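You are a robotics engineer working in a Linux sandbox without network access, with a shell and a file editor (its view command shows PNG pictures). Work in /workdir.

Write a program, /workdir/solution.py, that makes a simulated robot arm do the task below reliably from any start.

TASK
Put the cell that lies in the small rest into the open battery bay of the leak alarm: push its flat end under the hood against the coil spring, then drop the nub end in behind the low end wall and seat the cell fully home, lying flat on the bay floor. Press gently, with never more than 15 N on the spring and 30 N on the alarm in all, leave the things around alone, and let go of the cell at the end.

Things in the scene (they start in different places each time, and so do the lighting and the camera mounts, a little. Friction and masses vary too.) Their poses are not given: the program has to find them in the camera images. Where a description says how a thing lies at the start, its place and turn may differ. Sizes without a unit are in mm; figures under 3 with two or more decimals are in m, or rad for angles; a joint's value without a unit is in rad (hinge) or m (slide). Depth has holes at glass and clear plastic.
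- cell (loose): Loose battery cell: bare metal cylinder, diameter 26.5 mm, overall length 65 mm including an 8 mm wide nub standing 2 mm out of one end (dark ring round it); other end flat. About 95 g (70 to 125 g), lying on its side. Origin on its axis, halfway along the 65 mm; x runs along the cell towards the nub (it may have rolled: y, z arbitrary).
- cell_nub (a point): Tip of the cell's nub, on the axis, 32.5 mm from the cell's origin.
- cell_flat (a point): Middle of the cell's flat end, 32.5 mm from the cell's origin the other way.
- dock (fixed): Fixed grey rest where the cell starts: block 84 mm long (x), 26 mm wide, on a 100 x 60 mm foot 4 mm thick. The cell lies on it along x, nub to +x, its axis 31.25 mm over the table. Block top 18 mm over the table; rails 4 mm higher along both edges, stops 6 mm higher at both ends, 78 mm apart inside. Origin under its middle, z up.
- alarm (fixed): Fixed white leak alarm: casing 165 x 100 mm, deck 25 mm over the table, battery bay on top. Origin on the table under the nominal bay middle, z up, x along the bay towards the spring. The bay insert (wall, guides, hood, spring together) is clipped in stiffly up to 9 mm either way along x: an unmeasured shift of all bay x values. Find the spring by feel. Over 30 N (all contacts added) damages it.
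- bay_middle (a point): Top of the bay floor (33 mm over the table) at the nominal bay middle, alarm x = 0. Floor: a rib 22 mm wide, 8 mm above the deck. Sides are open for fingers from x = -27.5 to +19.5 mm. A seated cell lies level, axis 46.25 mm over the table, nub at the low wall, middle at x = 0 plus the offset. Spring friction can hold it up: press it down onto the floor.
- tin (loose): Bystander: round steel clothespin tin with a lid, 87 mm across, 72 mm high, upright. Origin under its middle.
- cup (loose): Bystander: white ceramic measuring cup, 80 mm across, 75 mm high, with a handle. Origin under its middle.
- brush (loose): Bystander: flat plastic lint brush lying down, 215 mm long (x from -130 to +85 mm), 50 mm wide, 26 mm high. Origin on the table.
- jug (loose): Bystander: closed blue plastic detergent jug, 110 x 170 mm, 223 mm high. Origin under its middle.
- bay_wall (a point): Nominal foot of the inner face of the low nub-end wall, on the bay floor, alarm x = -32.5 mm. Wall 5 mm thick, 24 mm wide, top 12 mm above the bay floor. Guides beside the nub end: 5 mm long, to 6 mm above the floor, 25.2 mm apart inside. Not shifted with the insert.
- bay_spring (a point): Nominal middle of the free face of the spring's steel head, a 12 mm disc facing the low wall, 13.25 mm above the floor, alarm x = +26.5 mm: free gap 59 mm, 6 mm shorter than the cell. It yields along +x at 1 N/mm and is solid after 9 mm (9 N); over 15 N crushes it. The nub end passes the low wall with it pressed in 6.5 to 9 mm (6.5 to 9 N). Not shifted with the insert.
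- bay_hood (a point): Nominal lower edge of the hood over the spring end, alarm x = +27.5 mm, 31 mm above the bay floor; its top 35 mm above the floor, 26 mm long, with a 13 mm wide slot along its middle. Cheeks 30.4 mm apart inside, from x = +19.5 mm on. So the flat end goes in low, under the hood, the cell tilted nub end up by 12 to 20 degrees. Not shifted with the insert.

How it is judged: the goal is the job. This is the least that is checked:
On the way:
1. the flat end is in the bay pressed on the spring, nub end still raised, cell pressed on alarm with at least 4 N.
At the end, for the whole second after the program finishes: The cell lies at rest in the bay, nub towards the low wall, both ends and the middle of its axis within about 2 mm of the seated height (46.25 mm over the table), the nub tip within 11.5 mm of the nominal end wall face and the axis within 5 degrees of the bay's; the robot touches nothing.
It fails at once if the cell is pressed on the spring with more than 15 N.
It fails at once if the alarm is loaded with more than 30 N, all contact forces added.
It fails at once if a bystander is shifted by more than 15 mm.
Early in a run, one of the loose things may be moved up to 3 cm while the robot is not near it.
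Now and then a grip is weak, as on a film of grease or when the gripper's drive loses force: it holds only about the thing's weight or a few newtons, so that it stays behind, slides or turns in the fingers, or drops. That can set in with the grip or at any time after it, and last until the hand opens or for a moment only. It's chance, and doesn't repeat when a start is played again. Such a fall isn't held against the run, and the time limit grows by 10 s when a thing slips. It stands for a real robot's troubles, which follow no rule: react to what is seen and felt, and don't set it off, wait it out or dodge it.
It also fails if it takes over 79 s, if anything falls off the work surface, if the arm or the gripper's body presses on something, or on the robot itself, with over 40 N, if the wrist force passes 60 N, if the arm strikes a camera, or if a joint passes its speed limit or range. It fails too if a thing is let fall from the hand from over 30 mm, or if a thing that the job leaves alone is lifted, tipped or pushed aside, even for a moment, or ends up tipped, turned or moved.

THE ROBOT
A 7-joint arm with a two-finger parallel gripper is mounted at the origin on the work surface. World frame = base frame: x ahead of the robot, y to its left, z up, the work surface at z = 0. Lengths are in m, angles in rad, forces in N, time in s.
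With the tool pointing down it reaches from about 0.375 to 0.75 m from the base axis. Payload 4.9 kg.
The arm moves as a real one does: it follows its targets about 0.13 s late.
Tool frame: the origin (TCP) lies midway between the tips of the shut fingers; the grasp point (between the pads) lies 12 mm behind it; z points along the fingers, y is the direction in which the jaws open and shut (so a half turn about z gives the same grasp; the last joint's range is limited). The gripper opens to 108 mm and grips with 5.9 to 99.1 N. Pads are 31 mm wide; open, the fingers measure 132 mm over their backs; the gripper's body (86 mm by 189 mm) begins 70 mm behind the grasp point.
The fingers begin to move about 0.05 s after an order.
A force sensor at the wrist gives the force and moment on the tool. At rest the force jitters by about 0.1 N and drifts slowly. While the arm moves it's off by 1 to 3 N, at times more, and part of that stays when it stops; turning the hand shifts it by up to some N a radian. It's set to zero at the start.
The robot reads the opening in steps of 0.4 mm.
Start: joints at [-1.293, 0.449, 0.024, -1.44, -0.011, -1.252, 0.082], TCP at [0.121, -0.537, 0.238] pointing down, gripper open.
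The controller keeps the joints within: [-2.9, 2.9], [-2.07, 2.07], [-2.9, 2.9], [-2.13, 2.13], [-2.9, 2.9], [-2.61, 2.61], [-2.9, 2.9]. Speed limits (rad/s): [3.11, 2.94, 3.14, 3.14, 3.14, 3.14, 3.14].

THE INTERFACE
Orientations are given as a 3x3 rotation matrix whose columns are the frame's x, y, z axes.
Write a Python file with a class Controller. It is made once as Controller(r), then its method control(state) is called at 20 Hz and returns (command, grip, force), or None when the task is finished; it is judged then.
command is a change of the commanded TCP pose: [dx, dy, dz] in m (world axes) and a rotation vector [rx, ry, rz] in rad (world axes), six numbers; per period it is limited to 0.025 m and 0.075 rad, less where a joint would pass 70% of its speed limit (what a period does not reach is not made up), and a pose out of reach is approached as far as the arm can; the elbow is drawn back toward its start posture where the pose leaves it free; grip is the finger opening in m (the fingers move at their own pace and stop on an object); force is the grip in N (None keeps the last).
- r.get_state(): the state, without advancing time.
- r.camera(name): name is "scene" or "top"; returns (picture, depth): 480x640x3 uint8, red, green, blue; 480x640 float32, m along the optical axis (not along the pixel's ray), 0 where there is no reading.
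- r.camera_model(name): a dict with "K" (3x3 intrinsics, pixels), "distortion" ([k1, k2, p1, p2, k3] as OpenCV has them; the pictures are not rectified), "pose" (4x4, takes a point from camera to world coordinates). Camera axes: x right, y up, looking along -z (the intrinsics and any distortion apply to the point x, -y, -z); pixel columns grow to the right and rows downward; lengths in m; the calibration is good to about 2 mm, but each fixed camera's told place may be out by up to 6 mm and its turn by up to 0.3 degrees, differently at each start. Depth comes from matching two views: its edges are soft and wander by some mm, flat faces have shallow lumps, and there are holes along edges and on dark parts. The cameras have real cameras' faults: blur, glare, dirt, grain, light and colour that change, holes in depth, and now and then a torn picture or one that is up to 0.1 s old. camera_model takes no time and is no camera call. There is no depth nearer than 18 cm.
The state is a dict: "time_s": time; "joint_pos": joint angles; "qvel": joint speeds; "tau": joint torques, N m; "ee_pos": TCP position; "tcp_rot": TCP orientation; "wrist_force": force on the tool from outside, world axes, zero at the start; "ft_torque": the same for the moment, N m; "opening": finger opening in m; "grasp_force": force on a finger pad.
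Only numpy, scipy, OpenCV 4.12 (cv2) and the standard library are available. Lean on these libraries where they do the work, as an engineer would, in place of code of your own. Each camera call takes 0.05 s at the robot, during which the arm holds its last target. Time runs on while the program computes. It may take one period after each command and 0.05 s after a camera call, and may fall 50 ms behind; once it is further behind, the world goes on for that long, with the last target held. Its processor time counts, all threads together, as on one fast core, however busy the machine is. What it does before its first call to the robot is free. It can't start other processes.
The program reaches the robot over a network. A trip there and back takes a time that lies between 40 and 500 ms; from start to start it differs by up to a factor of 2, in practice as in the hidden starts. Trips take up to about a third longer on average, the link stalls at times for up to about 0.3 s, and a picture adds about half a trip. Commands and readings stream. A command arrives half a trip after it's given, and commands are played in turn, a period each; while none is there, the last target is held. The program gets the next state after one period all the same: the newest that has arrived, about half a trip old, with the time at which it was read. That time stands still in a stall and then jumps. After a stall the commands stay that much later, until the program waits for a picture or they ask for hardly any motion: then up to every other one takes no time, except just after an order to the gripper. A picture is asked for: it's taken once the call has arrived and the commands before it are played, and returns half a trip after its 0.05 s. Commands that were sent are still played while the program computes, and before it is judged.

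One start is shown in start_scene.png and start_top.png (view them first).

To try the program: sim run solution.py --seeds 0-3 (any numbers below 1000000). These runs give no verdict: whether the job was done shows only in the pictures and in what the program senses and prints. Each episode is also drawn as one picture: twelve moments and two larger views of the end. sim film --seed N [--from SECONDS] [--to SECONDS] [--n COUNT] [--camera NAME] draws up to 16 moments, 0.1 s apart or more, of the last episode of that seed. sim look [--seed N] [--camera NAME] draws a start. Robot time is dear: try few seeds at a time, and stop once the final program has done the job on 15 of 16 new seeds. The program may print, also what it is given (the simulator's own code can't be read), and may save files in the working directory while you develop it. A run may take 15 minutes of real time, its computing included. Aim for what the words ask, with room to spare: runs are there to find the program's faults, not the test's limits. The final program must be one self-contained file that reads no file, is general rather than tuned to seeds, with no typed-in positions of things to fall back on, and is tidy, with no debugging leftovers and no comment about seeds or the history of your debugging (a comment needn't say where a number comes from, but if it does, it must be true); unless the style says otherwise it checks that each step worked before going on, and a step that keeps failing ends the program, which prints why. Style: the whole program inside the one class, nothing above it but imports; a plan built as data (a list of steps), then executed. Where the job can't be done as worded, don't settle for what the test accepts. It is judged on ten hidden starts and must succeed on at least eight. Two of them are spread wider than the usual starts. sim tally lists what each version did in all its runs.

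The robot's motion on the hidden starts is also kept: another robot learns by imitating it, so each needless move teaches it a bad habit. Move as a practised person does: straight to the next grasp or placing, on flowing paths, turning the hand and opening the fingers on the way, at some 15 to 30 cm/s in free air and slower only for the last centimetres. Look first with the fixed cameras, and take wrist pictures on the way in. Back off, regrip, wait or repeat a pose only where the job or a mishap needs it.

View /workdir/start_scene.png

View /workdir/start_top.png

```bash
cd /workdir; ls -la; sim --help; sim run --help; sim film --help; sim look --help; nproc; python3 -c "import numpy, scipy, cv2; print(numpy.__version__, scipy.__version__, cv2.__version__)"; python3 -c "import matplotlib"
```

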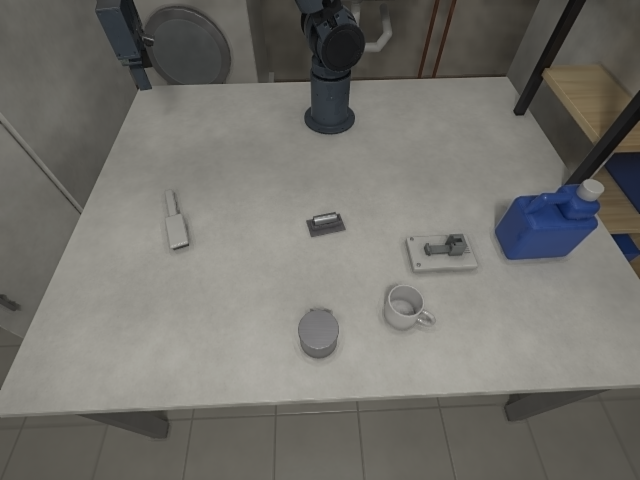

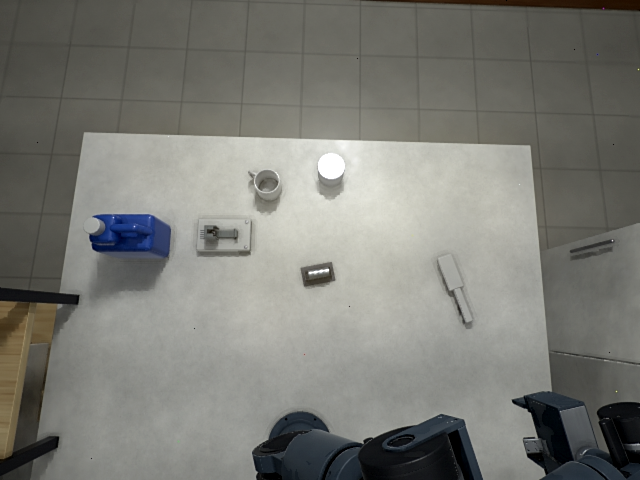

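```text
total 580
drwxr-xr-x  3 agent agent   4096 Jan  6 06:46 .
drwxr-xr-x 23 root  root    4096 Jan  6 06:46 ..
drwxr-xr-x  2 agent agent   4096 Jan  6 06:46 pics
-rw-r--r--  1 agent agent 253665 Jan  1  1970 start_scene.png
-rw-r--r--  1 agent agent 325928 Jan  1  1970 start_top.png
usage: sim [-h] {run,look,film,tally} ...

positional arguments:
  {run,look,film,tally}

options:
  -h, --help            show this help message and exit
usage: sim run [-h] [--seeds SEEDS] [--film] program

positional arguments:
  program

options:
  -h, --help     show this help message and exit
  --seeds SEEDS
  --film
usage: sim film [-h] [--seed SEED] [--from START] [--to STOP] [--n N]
                [--camera CAMERA]

options:
  -h, --help       show this help message and exit
  --seed SEED
  --from START
  --to STOP
  --n N
  --camera CAMERA
usage: sim look [-h] [--seed SEED] [--camera CAMERA]

options:
  -h, --help       show this help message and exit
  --seed SEED
  --camera CAMERA
4
2.3.5 1.16.1 4.12.0
Traceback (most recent call last):
  File "<string>", line 1, in <module>
    import matplotlib
ModuleNotFoundError: No module named 'matplotlib'
```

```bash
cd /workdir; mkdir -p data; cat > probe.py <<'E'
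import numpy as np, pickle, time
class Controller:
    def __init__(s,r):
        s.r=r; d={'st':r.get_state()}
        for n in('scene','top'):
            d[n+'_m']=r.camera_model(n)
        for n in('scene','top'):
            d[n]=[]
            for i in range(3):
                d[n].append(r.camera(n)); print(n,r.get_state()['time_s'])
        print(d['st']); print(d['scene_m'],d['top_m'])
        pickle.dump(d,open('data/p_%d.pkl'%(time.time()*1000%1e9),'wb'))
    def control(s,st): return None
E
sim run probe.py --seeds 0-7; ls -la data pics; sim tally
```

```text
seed 0: ran (2.29 s, 0.1 s of it while the program computed)
  peaks (forces smoothed over 0.04 s; joint_speed as a share of its limit): {'wrist_N': 0.02, 'joint_speed': 0.0}
  printed:
    scene 0.2167
    scene 0.3667
    scene 0.5167
    top 0.6667
    top 0.8167
    top 0.9583
    {'time_s': 0.0, 'joint_pos': array([-1.29281374,  0.44992272,  0.02437474, -1.44056424, -0.01105328,
           -1.25236512,  0.08162628]), 'qvel': array([-9.61931577e-04, -3.63411917e-04, -7.69490831e-04,  5.57302706e-06,
            5.40300469e-04,  1.14447775e-03,  1.55149995e-04]), 'tau': array([-1.39559765e-02, -3.99845911e+01, -2.04988987e+00,  1.48098926e+01,
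           -8.47670904e-01, -4.00367907e-03,  1.30746538e-02]), 'ee_pos': array([ 0.1209728 , -0.53628535,  0.23798354]), 'tcp_rot': array([[ 2.19964908e-01, -9.75507757e-01, -2.34874689e-04],
           [-9.75507132e-01, -2.19965033e-01,  1.10479478e-03],
           [-1.12940010e-03, -1.38941486e-05, -9.99999362e-01]]), 'wrist_force': array([0., 0., 0.]), 'ft_torque': array([-0.00292087, -0.00188933, -0.00439346]), 'grasp_force': 0.0, 'opening': 0.10767499999999999}
    {'K': array([[348.66666667,   0.        , 319.83333333],
           [  0.        , 348.66666667, 239.83333333],
           [  0.        ,   0.        ,   1.        ]]), 'distortion': array([0., 0., 0., 0., 0.]), 'pose': array([[ 0.08221328, -0.81371318,  0.57542318,  1.10083462],
           [ 0.99660055,  0.06404122, -0.05182728, -0.09712449],
           [ 0.00532174,  0.57772794,  0.81621204,  0.79671294],
           [ 0.        ,  0.        ,  0.        ,  1.        ]])} {'K': array([[381.9,   0. , 325.7],
           [  0. , 381.9, 241.8],
           [  0. ,   0. ,   1. ]]), 'distortion': array([0., 0., 0., 0., 0.]), 'pose': array([[-0.02437715,  0.974724  , -0.22207853,  0.34209548],
           [-0.99970018, -0.02428015,  0.00316733, -0.06213436],
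           [-0.00230483,  0.22208915,  0.97502364,  1.18165751],
           [ 0.        ,  0.        ,  0.        ,  1.        ]])}
seed 1: ran (2.31 s, 0.16 s of it while the program computed)
  peaks (forces smoothed over 0.04 s; joint_speed as a share of its limit): {'wrist_N': 0.02, 'joint_speed': 0.0}
  printed:
    scene 0.1167
    scene 0.4167
    scene 0.55
    top 0.6917
    top 0.825
    top 0.975
    {'time_s': 0.0, 'joint_pos': array([-1.29279679,  0.44993826,  0.02435109, -1.44058111, -0.01104849,
           -1.25232028,  0.08159277]), 'qvel': array([-8.19897339e-04, -2.69580770e-06,  1.08362166e-03,  8.45840613e-04,
            6.62223616e-04,  4.07209172e-04,  4.33420956e-04]), 'tau': array([-1.20590983e-02, -3.99704766e+01, -2.04310448e+00,  1.48266944e+01,
           -8.35097819e-01,  1.41730664e-03,  1.28536575e-02]), 'ee_pos': array([ 0.12097319, -0.53629053,  0.23797009]), 'tcp_rot': array([[ 2.19992066e-01, -9.75501632e-01, -2.36268866e-04],
           [-9.75501022e-01, -2.19992193e-01,  1.09160030e-03],
           [-1.11683518e-03, -9.66288543e-06, -9.99999376e-01]]), 'wrist_force': array([0., 0., 0.]), 'ft_torque': array([ 0.00433551, -0.00991944,  0.00293477]), 'grasp_force': 0.0, 'opening': 0.10767499999999999}
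    {'K': array([[348.66666667,   0.        , 319.83333333],
           [  0.        , 348.66666667, 239.83333333],
           [  0.        ,   0.        ,   1.        ]]), 'distortion': array([0., 0., 0., 0., 0.]), 'pose': array([[ 0.13871269, -0.79367865,  0.59231157,  1.10362804],
           [ 0.99030813,  0.1069551 , -0.08860257, -0.11853826],
           [ 0.00697122,  0.59886126,  0.80082245,  0.75833837],
           [ 0.        ,  0.        ,  0.        ,  1.        ]])} {'K': array([[381.9,   0. , 325.7],
           [  0. , 381.9, 241.8],
           [  0. ,   0. ,   1. ]]), 'distortion': array([0., 0., 0., 0., 0.]), 'pose': array([[-3.87915314e-02,  9.72501618e-01, -2.29642812e-01,
             3.24589461e-01],
           [-9.99198302e-01, -4.00278127e-02, -7.25823996e-04,
            -5.15618107e-02],
           [-9.89796446e-03,  2.29430552e-01,  9.73274705e-01,
             1.20271691e+00],
           [ 0.00000000e+00,  0.00000000e+00,  0.00000000e+00,
             1.00000000e+00]])}
seed 2: ran (2.2 s, 0.09 s of it while the program computed)
  peaks (forces smoothed over 0.04 s; joint_speed as a share of its limit): {'wrist_N': 0.02, 'joint_speed': 0.0}
  printed:
    scene 0.2
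    scene 0.3417
    scene 0.475
    top 0.6083
    top 0.7417
    top 0.875
    {'time_s': 0.0, 'joint_pos': array([-1.29277397,  0.44993884,  0.024362  , -1.44056582, -0.01106694,
           -1.25230668,  0.08160407]), 'qvel': array([ 6.14842774e-04,  3.84839561e-04,  6.16999628e-04, -7.02532301e-04,
            5.42320253e-04, -8.83909225e-05,  1.33178022e-04]), 'tau': array([-1.42106088e-02, -3.99834321e+01, -2.06419983e+00,  1.48097386e+01,
           -8.43804065e-01, -3.04574295e-03, -2.19249076e-03]), 'ee_pos': array([ 0.12098883, -0.53630085,  0.23797541]), 'tcp_rot': array([[ 2.20018372e-01, -9.75495699e-01, -2.40037521e-04],
           [-9.75495122e-01, -2.20018502e-01,  1.06062853e-03],
           [-1.08745126e-03,  7.97668606e-07, -9.99999409e-01]]), 'wrist_force': array([0., 0., 0.]), 'ft_torque': array([ 0.00109188,  0.00569642, -0.00310248]), 'grasp_force': 0.0, 'opening': 0.10767499999999999}
    {'K': array([[348.66666667,   0.        , 319.83333333],
           [  0.        , 348.66666667, 239.83333333],
           [  0.        ,   0.        ,   1.        ]]), 'distortion': array([0., 0., 0., 0., 0.]), 'pose': array([[ 0.06791855, -0.80912501,  0.58369837,  1.12014294],
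           [ 0.99762068,  0.06201741, -0.03011336, -0.09096757],
           [-0.01183399,  0.58435482,  0.81141198,  0.7824822 ],
           [ 0.        ,  0.        ,  0.        ,  1.        ]])} {'K': array([[381.9,   0. , 325.7],
           [  0. , 381.9, 241.8],
           [  0. ,   0. ,   1. ]]), 'distortion': array([0., 0., 0., 0., 0.]), 'pose': array([[-0.09750827,  0.96942957, -0.22516313,  0.33601886],
           [-0.99523133, -0.09438999,  0.02459921, -0.0346065 ],
           [ 0.00259405,  0.22648803,  0.97401049,  1.20802631],
           [ 0.        ,  0.        ,  0.        ,  1.        ]])}
seed 3: ran (2.42 s, 0.43 s of it while the program computed)
  peaks (forces smoothed over 0.04 s; joint_speed as a share of its limit): {'wrist_N': 0.02, 'joint_speed': 0.0}
  printed:
    scene 0.5333
    scene 0.6417
    scene 0.7583
    top 0.875
    top 0.9917
    top 1.1
    {'time_s': 0.0, 'joint_pos': array([-1.29279041,  0.44993579,  0.02434507, -1.44056775, -0.01102568,
           -1.25232921,  0.08160941]), 'qvel': array([ 1.07839650e-04,  5.76536390e-04, -1.56759404e-04, -4.76384008e-04,
            7.17465208e-05, -9.21048381e-04,  6.51354970e-06]), 'tau': array([ 1.19363971e-04, -3.99774047e+01, -2.05683077e+00,  1.47968485e+01,
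           -8.44171019e-01,  5.14671064e-03,  1.57994297e-02]), 'ee_pos': array([ 0.12098154, -0.53629049,  0.23797529]), 'tcp_rot': array([[ 2.19969647e-01, -9.75506693e-01, -2.16153101e-04],
           [-9.75506083e-01, -2.19969751e-01,  1.09073417e-03],
           [-1.11156563e-03, -2.90697462e-05, -9.99999382e-01]]), 'wrist_force': array([0., 0., 0.]), 'ft_torque': array([-0.00288547, -0.00401132, -0.00613401]), 'grasp_force': 0.0, 'opening': 0.10767499999999999}
    {'K': array([[348.66666667,   0.        , 319.83333333],
           [  0.        , 348.66666667, 239.83333333],
           [  0.        ,   0.        ,   1.        ]]), 'distortion': array([0., 0., 0., 0., 0.]), 'pose': array([[ 0.08885967, -0.808359  ,  0.58194475,  1.11936677],
           [ 0.99603158,  0.07505128, -0.04783728, -0.1064083 ],
           [-0.005006  ,  0.58388615,  0.81182012,  0.78375709],
           [ 0.        ,  0.        ,  0.        ,  1.        ]])} {'K': array([[381.9,   0. , 325.7],
           [  0. , 381.9, 241.8],
           [  0. ,   0. ,   1. ]]), 'distortion': array([0., 0., 0., 0., 0.]), 'pose': array([[ 0.02298451,  0.98043604, -0.19549141,  0.34904857],
           [-0.99971901,  0.02140648, -0.0101814 , -0.05140476],
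           [-0.00579743,  0.1956705 ,  0.98065256,  1.20893665],
           [ 0.        ,  0.        ,  0.        ,  1.        ]])}
seed 4: ran (2.08 s)
  peaks (forces smoothed over 0.04 s; joint_speed as a share of its limit): {'wrist_N': 0.02, 'joint_speed': 0.0}
  printed:
    scene 0.1083
    scene 0.2417
    scene 0.3667
    top 0.5
    top 0.6333
    top 0.7583
    {'time_s': 0.0, 'joint_pos': array([-1.29279279,  0.44993897,  0.02435721, -1.44055415, -0.01104496,
           -1.25233037,  0.08157262]), 'qvel': array([-2.71464255e-04, -3.92472844e-04, -4.10993033e-04,  2.34646398e-04,
            4.44268152e-04, -5.24626269e-04,  3.99518749e-06]), 'tau': array([-9.14534845e-03, -3.99948551e+01, -2.06198869e+00,  1.48123271e+01,
           -8.50591914e-01,  1.55358079e-02, -5.61174480e-03]), 'ee_pos': array([ 0.12098223, -0.53629802,  0.23797857]), 'tcp_rot': array([[ 2.20019638e-01, -9.75495417e-01, -2.25760546e-04],
           [-9.75494821e-01, -2.20019753e-01,  1.07788978e-03],
           [-1.10114832e-03, -1.69286754e-05, -9.99999394e-01]]), 'wrist_force': array([0., 0., 0.]), 'ft_torque': array([ 0.01139341, -0.00818322,  0.01223522]), 'grasp_force': 0.0, 'opening': 0.10767499999999999}
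    {'K': array([[348.66666667,   0.        , 319.83333333],
           [  0.        , 348.66666667, 239.83333333],
           [  0.        ,   0.        ,   1.        ]]), 'distortion': array([0., 0., 0., 0., 0.]), 'pose': array([[ 0.09351795, -0.7900341 ,  0.6058882 ,  1.11693811],
           [ 0.9956009 ,  0.07773075, -0.05231429, -0.08132542],
           [-0.00576607,  0.60811517,  0.79382788,  0.78339744],
           [ 0.        ,  0.        ,  0.        ,  1.        ]])} {'K': array([[381.9,   0. , 325.7],
           [  0. , 381.9, 241.8],
           [  0. ,   0. ,   1. ]]), 'distortion': array([0., 0., 0., 0., 0.]), 'pose': array([[ 0.08289395,  0.96963965, -0.23005987,  0.32564553],
           [-0.99655027,  0.08158545, -0.01521124, -0.06466471],
           [ 0.00402011,  0.23052714,  0.97305759,  1.20610578],
           [ 0.        ,  0.        ,  0.        ,  1.        ]])}
seed 5: ran (2.01 s)
  peaks (forces smoothed over 0.04 s; joint_speed as a share of its limit): {'wrist_N': 0.02, 'joint_speed': 0.0}
  printed:
    scene 0.1
    scene 0.2167
    scene 0.325
    top 0.45
    top 0.5667
    top 0.6917
    {'time_s': 0.0, 'joint_pos': array([-1.29278914,  0.449921  ,  0.0243528 , -1.4405936 , -0.01104174,
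           -1.25235167,  0.08156749]), 'qvel': array([-4.67042366e-04, -8.22134913e-04,  3.30282901e-04, -9.56832634e-06,
            4.99881502e-04, -1.55508942e-03, -5.59149482e-04]), 'tau': array([-3.25819453e-03, -3.99982833e+01, -2.04905246e+00,  1.47903516e+01,
           -8.53138922e-01, -6.55107478e-03,  1.88345985e-02]), 'ee_pos': array([ 0.12097559, -0.53627347,  0.23797485]), 'tcp_rot': array([[ 2.20023753e-01, -9.75494486e-01, -2.37770555e-04],
           [-9.75493844e-01, -2.20023881e-01,  1.11900349e-03],
           [-1.14389693e-03, -1.42636333e-05, -9.99999346e-01]]), 'wrist_force': array([0., 0., 0.]), 'ft_torque': array([-0.00096287,  0.00257731,  0.00413145]), 'grasp_force': 0.0, 'opening': 0.10767499999999999}
    {'K': array([[348.66666667,   0.        , 319.83333333],
           [  0.        , 348.66666667, 239.83333333],
           [  0.        ,   0.        ,   1.        ]]), 'distortion': array([0., 0., 0., 0., 0.]), 'pose': array([[ 0.08465677, -0.81172769,  0.57786797,  1.10716628],
           [ 0.99634157,  0.06215555, -0.05865297, -0.10932934],
           [ 0.01169254,  0.58071925,  0.81401992,  0.78258663],
           [ 0.        ,  0.        ,  0.        ,  1.        ]])} {'K': array([[381.9,   0. , 325.7],
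           [  0. , 381.9, 241.8],
           [  0. ,   0. ,   1. ]]), 'distortion': array([0., 0., 0., 0., 0.]), 'pose': array([[-0.1016405 ,  0.97056627, -0.21833535,  0.33454275],
           [-0.99481638, -0.09984477,  0.01927158, -0.03971871],
           [-0.0030953 ,  0.21916235,  0.9756835 ,  1.19377863],
           [ 0.        ,  0.        ,  0.        ,  1.        ]])}
seed 6: ran (2.32 s)
  peaks (forces smoothed over 0.04 s; joint_speed as a share of its limit): {'wrist_N': 0.02, 'joint_speed': 0.0}
  printed:
    scene 0.1333
    scene 0.2917
    scene 0.475
    top 0.6333
    top 0.8083
    top 0.975
    {'time_s': 0.0, 'joint_pos': array([-1.29281526,  0.44991821,  0.02435219, -1.44057502, -0.01107257,
           -1.25230961,  0.08159682]), 'qvel': array([ 7.33958144e-05, -4.68510049e-04, -2.75033049e-04,  3.06490727e-04,
            2.69436866e-04, -5.83968185e-04,  9.59783772e-05]), 'tau': array([ 2.82449640e-03, -3.99712080e+01, -2.04928751e+00,  1.48124246e+01,
           -8.59375793e-01,  4.18920015e-03,  2.99913640e-03]), 'ee_pos': array([ 0.1209585, -0.5363029,  0.2379843]), 'tcp_rot': array([[ 2.19978356e-01, -9.75504722e-01, -2.47124013e-04],
           [-9.75504157e-01, -2.19978495e-01,  1.04961733e-03],
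           [-1.07826863e-03,  1.01774068e-05, -9.99999419e-01]]), 'wrist_force': array([0., 0., 0.]), 'ft_torque': array([0.00501246, 0.00182409, 0.00232481]), 'grasp_force': 0.0, 'opening': 0.10767499999999999}
    {'K': array([[348.66666667,   0.        , 319.83333333],
           [  0.        , 348.66666667, 239.83333333],
           [  0.        ,   0.        ,   1.        ]]), 'distortion': array([0., 0., 0., 0., 0.]), 'pose': array([[ 0.11625013, -0.80748019,  0.57832659,  1.10249711],
           [ 0.99321791,  0.0933259 , -0.06934298, -0.10292306],
           [ 0.00202023,  0.58246546,  0.81285294,  0.78925407],
           [ 0.        ,  0.        ,  0.        ,  1.        ]])} {'K': array([[381.9,   0. , 325.7],
           [  0. , 381.9, 241.8],
           [  0. ,   0. ,   1. ]]), 'distortion': array([0., 0., 0., 0., 0.]), 'pose': array([[ 2.43709496e-02,  9.78156302e-01, -2.06437170e-01,
             3.61709368e-01],
           [-9.99683026e-01,  2.51500334e-02,  1.15017580e-03,
            -6.57165169e-02],
           [ 6.31695344e-03,  2.06343704e-01,  9.78459182e-01,
             1.19618752e+00],
           [ 0.00000000e+00,  0.00000000e+00,  0.00000000e+00,
             1.00000000e+00]])}
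seed 7: ran (2.28 s)
  peaks (forces smoothed over 0.04 s; joint_speed as a share of its limit): {'wrist_N': 0.02, 'joint_speed': 0.0}
  printed:
    scene 0.125
    scene 0.2917
    scene 0.45
    top 0.6083
    top 0.7667
    top 0.9417
    {'time_s': 0.0, 'joint_pos': array([-1.29280905,  0.44993955,  0.02434858, -1.44060011, -0.01104482,
           -1.25234618,  0.08159593]), 'qvel': array([ 5.33329808e-05,  1.24110554e-04,  8.32000863e-04, -5.51083309e-04,
            4.29669048e-04,  4.99312470e-05, -3.59732640e-04]), 'tau': array([ 1.50057314e-02, -3.99932193e+01, -2.07276223e+00,  1.48254862e+01,
           -8.51629697e-01, -1.91782858e-02,  1.41120452e-02]), 'ee_pos': array([ 0.12096113, -0.53627437,  0.23796277]), 'tcp_rot': array([[ 2.19973869e-01, -9.75505733e-01, -2.47680556e-04],
           [-9.75505071e-01, -2.19974008e-01,  1.13645191e-03],
           [-1.16309864e-03, -8.37608429e-06, -9.99999324e-01]]), 'wrist_force': array([0., 0., 0.]), 'ft_torque': array([-0.00611858,  0.00409752,  0.01110044]), 'grasp_force': 0.0, 'opening': 0.10767499999999999}
    {'K': array([[348.66666667,   0.        , 319.83333333],
           [  0.        , 348.66666667, 239.83333333],
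           [  0.        ,   0.        ,   1.        ]]), 'distortion': array([0., 0., 0., 0., 0.]), 'pose': array([[ 0.11967318, -0.80302597,  0.58380444,  1.0950836 ],
           [ 0.99268961,  0.10606747, -0.0575936 , -0.11430569],
           [-0.0156735 ,  0.58642902,  0.80984897,  0.75767722],
           [ 0.        ,  0.        ,  0.        ,  1.        ]])} {'K': array([[381.9,   0. , 325.7],
           [  0. , 381.9, 241.8],
           [  0. ,   0. ,   1. ]]), 'distortion': array([0., 0., 0., 0., 0.]), 'pose': array([[ 0.10344432,  0.96661234, -0.23443519,  0.32138575],
           [-0.99460726,  0.10229532, -0.01709022, -0.06098889],
           [ 0.00746201,  0.23493883,  0.97198152,  1.18673316],
           [ 0.        ,  0.        ,  0.        ,  1.        ]])}
8 run
data:
total 100840
drwxr-xr-x 2 agent agent     4096 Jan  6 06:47 .
drwxr-xr-x 4 agent agent     4096 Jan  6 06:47 ..
-rw-r--r-- 1 agent agent 12904577 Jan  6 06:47 p_218047898.pkl
-rw-r--r-- 1 agent agent 12904577 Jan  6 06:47 p_218049433.pkl
-rw-r--r-- 1 agent agent 12904577 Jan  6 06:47 p_218050232.pkl
-rw-r--r-- 1 agent agent 12904577 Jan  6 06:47 p_218050368.pkl
-rw-r--r-- 1 agent agent 12904577 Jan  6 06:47 p_218057640.pkl
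-rw-r--r-- 1 agent agent 12904577 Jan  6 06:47 p_218060468.pkl
-rw-r--r-- 1 agent agent 12904577 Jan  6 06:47 p_218060878.pkl
-rw-r--r-- 1 agent agent 12904577 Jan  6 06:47 p_218062020.pkl

pics:
total 8
drwxr-xr-x 2 agent agent 4096 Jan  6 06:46 .
drwxr-xr-x 4 agent agent 4096 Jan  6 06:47 ..
version 1, probe.py: 8 runs, on seeds 0-7; peak wrist force 0 N, highest fall 0 mm, largest shift of a thing to be left alone 0 mm
The program as it stands hasn't run.
```

```bash
cd /workdir; cat > ut.py <<'E'
import numpy as np, pickle, glob, cv2
def load(pat='data/p_*.pkl'): return [pickle.load(open(f,'rb')) for f in sorted(glob.glob(pat))]
def cloud(dep,m):
    K=m['K'];T=m['pose'];v,u=np.mgrid[:480,:640]
    p=np.stack([(u-K[0,2])/K[0,0]*dep,-(v-K[1,2])/K[1,1]*dep,-dep],-1)
    return p@T[:3,:3].T+T[:3,3]
def proj(P,m):
    K=m['K'];T=m['pose'];p=(P-T[:3,3])@T[:3,:3]
    return np.stack([K[0,2]+K[0,0]*p[...,0]/-p[...,2],K[1,2]-K[1,1]*p[...,1]/-p[...,2]],-1)
E
python3 - <<'E'
from ut import *
D=load()
for n in('top','scene'):
    ims=[d[n][0][0][...,::-1] for d in D]
    cv2.imwrite(f'pics/all_{n}.png',np.vstack([np.hstack(ims[i:i+2]) for i in(0,2,4,6)]))
ims=[]
for d in D[:2]:
  row=[]
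  for n in('top','scene'):
    z=cloud(d[n][0][1],d[n+'_m'])[...,2]
    c=cv2.applyColorMap(np.clip((z+.015)/.09*255,0,255).astype('u1'),cv2.COLORMAP_TURBO);c[d[n][0][1]==0]=0
    row.append(c)
  ims.append(np.hstack(row))
cv2.imwrite('pics/z.png',np.vstack(ims))
E
```

View /workdir/pics/all_top.png

View /workdir/pics/z.png

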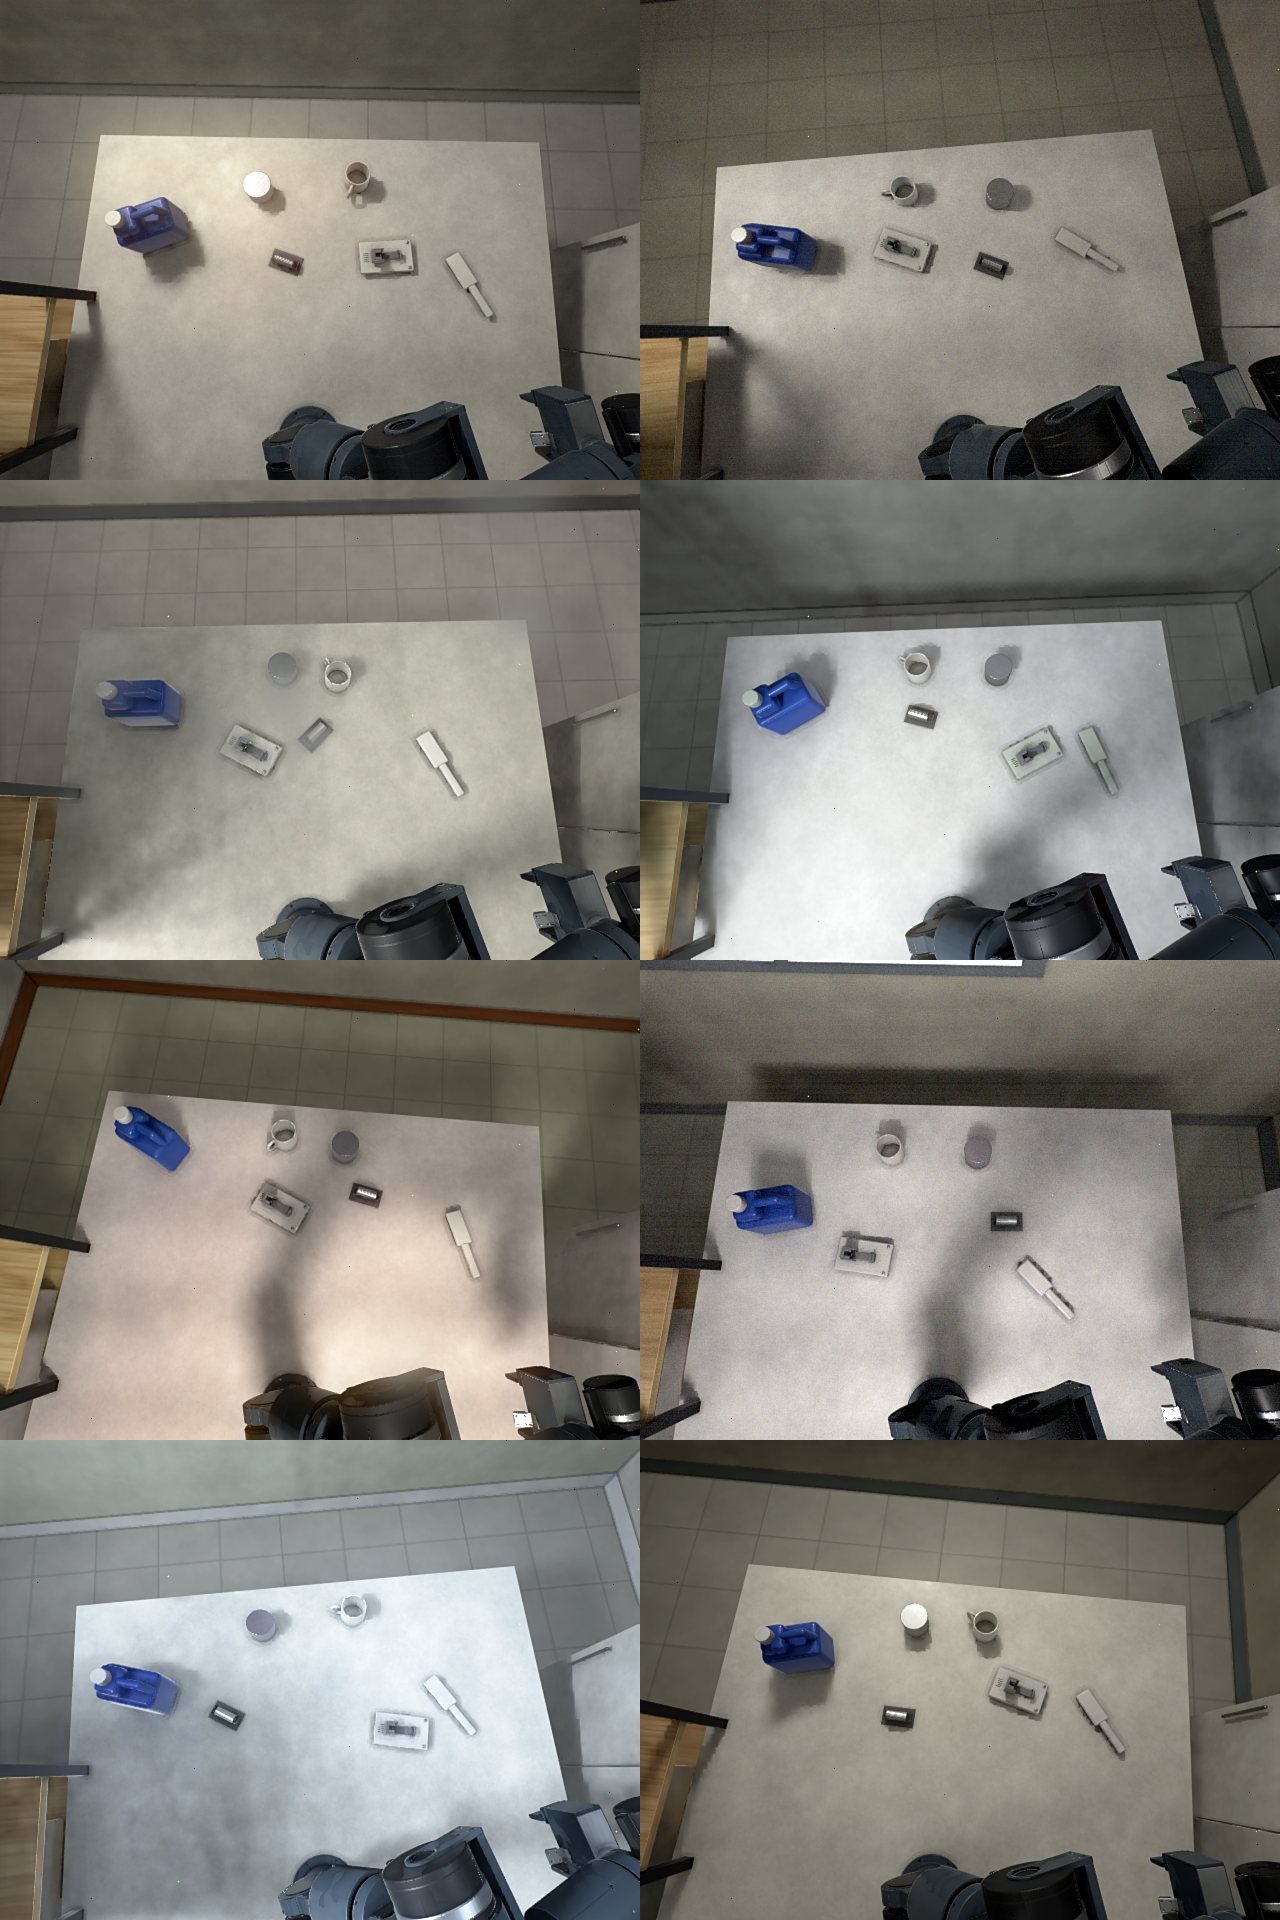

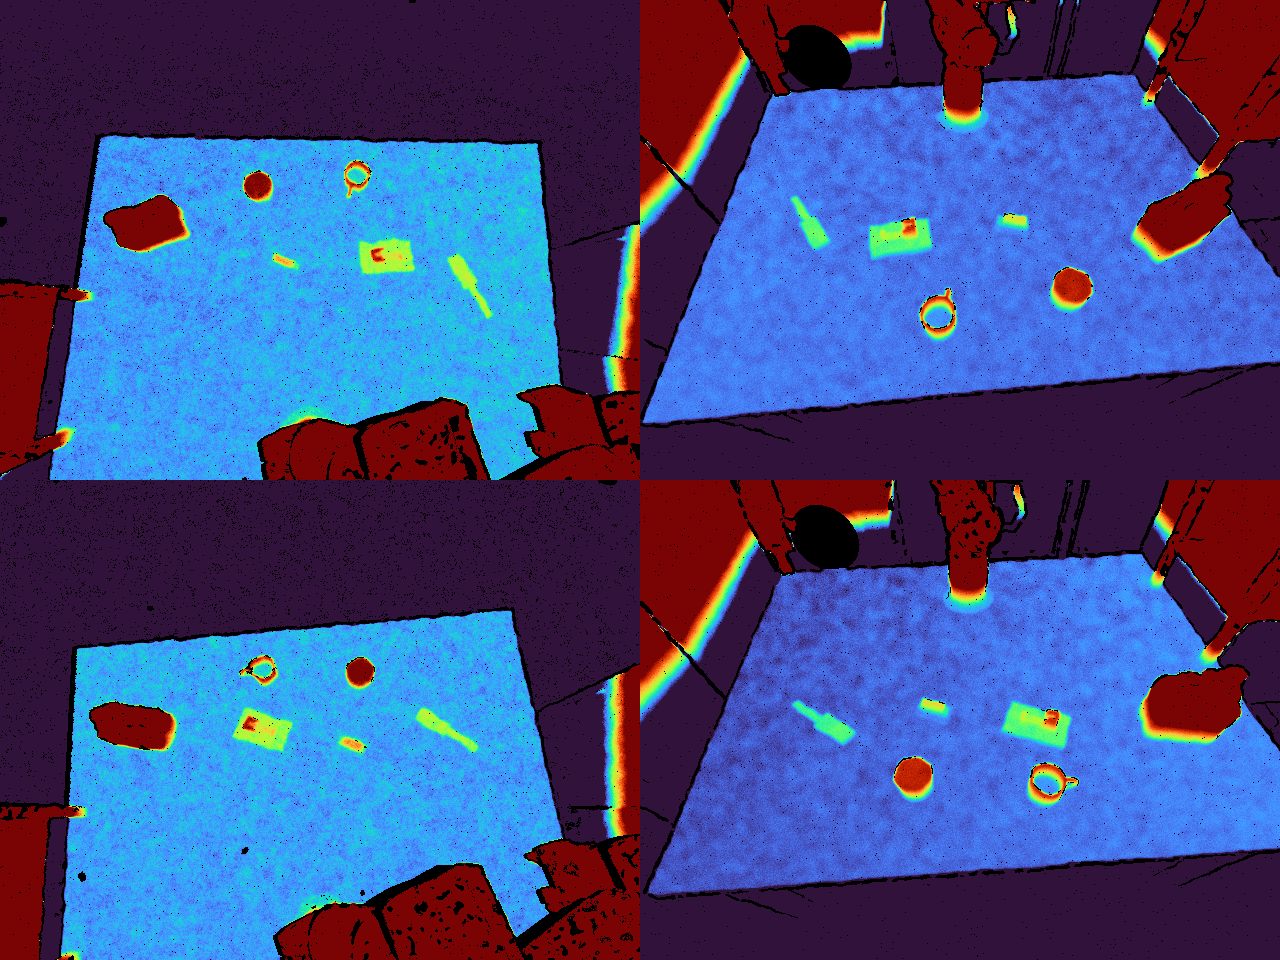

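```bash
cd /workdir; cat >> ut.py <<'E'
from scipy import ndimage as ndi
def level(dep,m):
    P=cloud(dep,m); ok=(dep>0)&(abs(P[...,2])<.02)&(P[...,0]>.1)&(P[...,0]<.85)&(abs(P[...,1])<.55)
    q=P[ok][::5]
    w=np.ones(len(q),bool)
    for i in range(4):
        A=np.c_[q[:,:2],np.ones(len(q))]; c=np.linalg.lstsq(A[w],q[w,2],rcond=None)[0]; r=q[:,2]-A@c; w=abs(r)<2.5*r[w].std()
    P[...,2]-=P[...,0]*c[0]+P[...,1]*c[1]+c[2]
    return P,c,r[w].std()
def blobs(P,dep):
    mk=(dep>0)&(P[...,2]>.012)&(P[...,0]>.25)&(P[...,0]<.9)&(abs(P[...,1])<.6)
    L,n=ndi.label(mk); out=[]
    for i in range(1,n+1):
        q=P[L==i]
        if len(q)<40: continue
        rc=cv2.minAreaRect((q[:,:2]*1000).astype('f4'))
        out.append((np.array(rc[0])/1000,sorted(rc[1]),np.percentile(q[:,2],98)*1000,len(q)))
    return out
E
python3 - <<'E'
from ut import *
D=load();rows=[]
for d in D:
  row=[]
  for n in('top','scene'):
    dep=d[n][0][1];P,c,s=level(dep,d[n+'_m'])
    print(n,c.round(4),round(s,4), 'frame diff',np.std((d[n][0][1]-d[n][1][1])[(dep>0)&(d[n][1][1]>0)&(abs(P[...,2])<.01)]))
    B=blobs(P,dep)
    al=[b for b in B if 90<b[1][0]<125 and 150<b[1][1]<190 and b[2]<80][0]; dk=[b for b in B if b[1][0]<55 and 65<b[1][1]<110 and 30<b[2]<55][0]
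    print('  ',al,dk)
    for b,h in((al,36),(dk,24)):
        u,v=proj(np.r_[b[0],.025],d[n+'_m']).round().astype(int)
        im=np.mean([x[0] for x in d[n]],0)[v-h:v+h,u-h:u+h,::-1]
        row.append(cv2.resize(im,(400,400),interpolation=cv2.INTER_CUBIC).clip(0,255))
  rows.append(np.hstack(row))
cv2.imwrite('pics/z1.png',np.vstack(rows[:4]));cv2.imwrite('pics/z2.png',np.vstack(rows[4:]))
E
```

View /workdir/pics/z1.png

View /workdir/pics/z2.png

```text
top [-0.0005 -0.0034  0.005 ] 0.003 frame diff 0.0042670495
   (array([ 0.54794312, -0.22900949]), [112.27303314208984, 169.57998657226562], np.float64(62.462821345797536), 1672) (array([0.52063055, 0.0884949 ]), [32.27654266357422, 89.01964569091797], np.float64(45.667014434149685), 236)
scene [ 0.0013 -0.0017 -0.0034] 0.0017 frame diff 0.0031279398
   (array([ 0.53370001, -0.22505396]), [124.6439208984375, 168.2140350341797], np.float64(65.66881986060419), 1933) (array([0.51216083, 0.09473495]), [51.26788330078125, 87.65824127197266], np.float64(43.91289821202927), 360)
top [0.0026 0.0006 0.0035] 0.003 frame diff 0.0042148875
   (array([0.60579346, 0.13744238]), [108.77362823486328, 168.34873962402344], np.float64(64.45415381845488), 1617) (array([ 0.53342816, -0.14042334]), [43.297760009765625, 88.9327621459961], np.float64(48.64405577624635), 304)
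scene [ 0.0007  0.0054 -0.0034] 0.0017 frame diff 0.0031504468
   (array([0.58834723, 0.14420844]), [122.4459228515625, 169.02658081054688], np.float64(65.76550094029267), 2055) (array([ 0.5142373 , -0.13211319]), [45.529571533203125, 86.67605590820312], np.float64(44.79388964656973), 356)
top [-0.      0.0017  0.0003] 0.0029 frame diff 0.0040712
   (array([0.52674237, 0.16806995]), [105.38697052001953, 171.90374755859375], np.float64(61.41436340722189), 1713) (array([ 0.57384882, -0.03153397]), [38.244232177734375, 88.27853393554688], np.float64(47.50311139724002), 293)
scene [-0.0038  0.0036  0.0095] 0.0017 frame diff 0.0031138824
   (array([0.51041708, 0.16676176]), [118.93163299560547, 168.77740478515625], np.float64(64.26756867653415), 1804) (array([ 0.55637677, -0.03500976]), [40.78685760498047, 93.86250305175781], np.float64(44.845137163219015), 372)
top [-0.0018  0.0051 -0.0043] 0.003 frame diff 0.004314632
   (array([ 0.50168976, -0.25464626]), [110.87596893310547, 174.2901153564453], np.float64(64.65542832686084), 1697) (array([0.63601001, 0.09555862]), [40.40603256225586, 86.5534896850586], np.float64(46.13480133034769), 274)
scene [ 0.0011  0.0026 -0.0009] 0.0016 frame diff 0.0030282952
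   (array([ 0.50017145, -0.26313409]), [111.72344970703125, 167.4853515625], np.float64(65.06955310046017), 1907) (array([0.63133606, 0.08660097]), [46.40665054321289, 84.53082275390625], np.float64(45.03259009507087), 430)
top [-0.0015 -0.0004 -0.0018] 0.003 frame diff 0.004214054
   (array([0.57877917, 0.10144896]), [110.80632781982422, 175.50210571289062], np.float64(63.68603172044327), 1641) (array([ 0.64897443, -0.17385516]), [39.95603942871094, 86.6453857421875], np.float64(45.897418285009), 253)
scene [-0.0024  0.001   0.0014] 0.0017 frame diff 0.003125463
   (array([0.56946179, 0.10293453]), [119.19996643066406, 172.55636596679688], np.float64(64.19574617708145), 2007) (array([ 0.63673724, -0.17393832]), [42.86483383178711, 90.8685302734375], np.float64(44.84658858441033), 429)
top [ 0.0013 -0.0041 -0.0005] 0.0029 frame diff 0.0041328156
   (array([0.43385495, 0.2413735 ]), [106.57035064697266, 174.81971740722656], np.float64(60.61004247758582), 1759) (array([ 0.55470648, -0.19930646]), [34.76115036010742, 90.90306091308594], np.float64(45.845987714396784), 279)
scene [ 0.002   0.0003 -0.006 ] 0.0018 frame diff 0.0030938948
Traceback (most recent call last):
  File "<stdin>", line 9, in <module>
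IndexError: list index out of range
```

```text
The path /workdir/pics/z1.png does not exist. Please provide a valid path.
```

```text
The path /workdir/pics/z2.png does not exist. Please provide a valid path.
```

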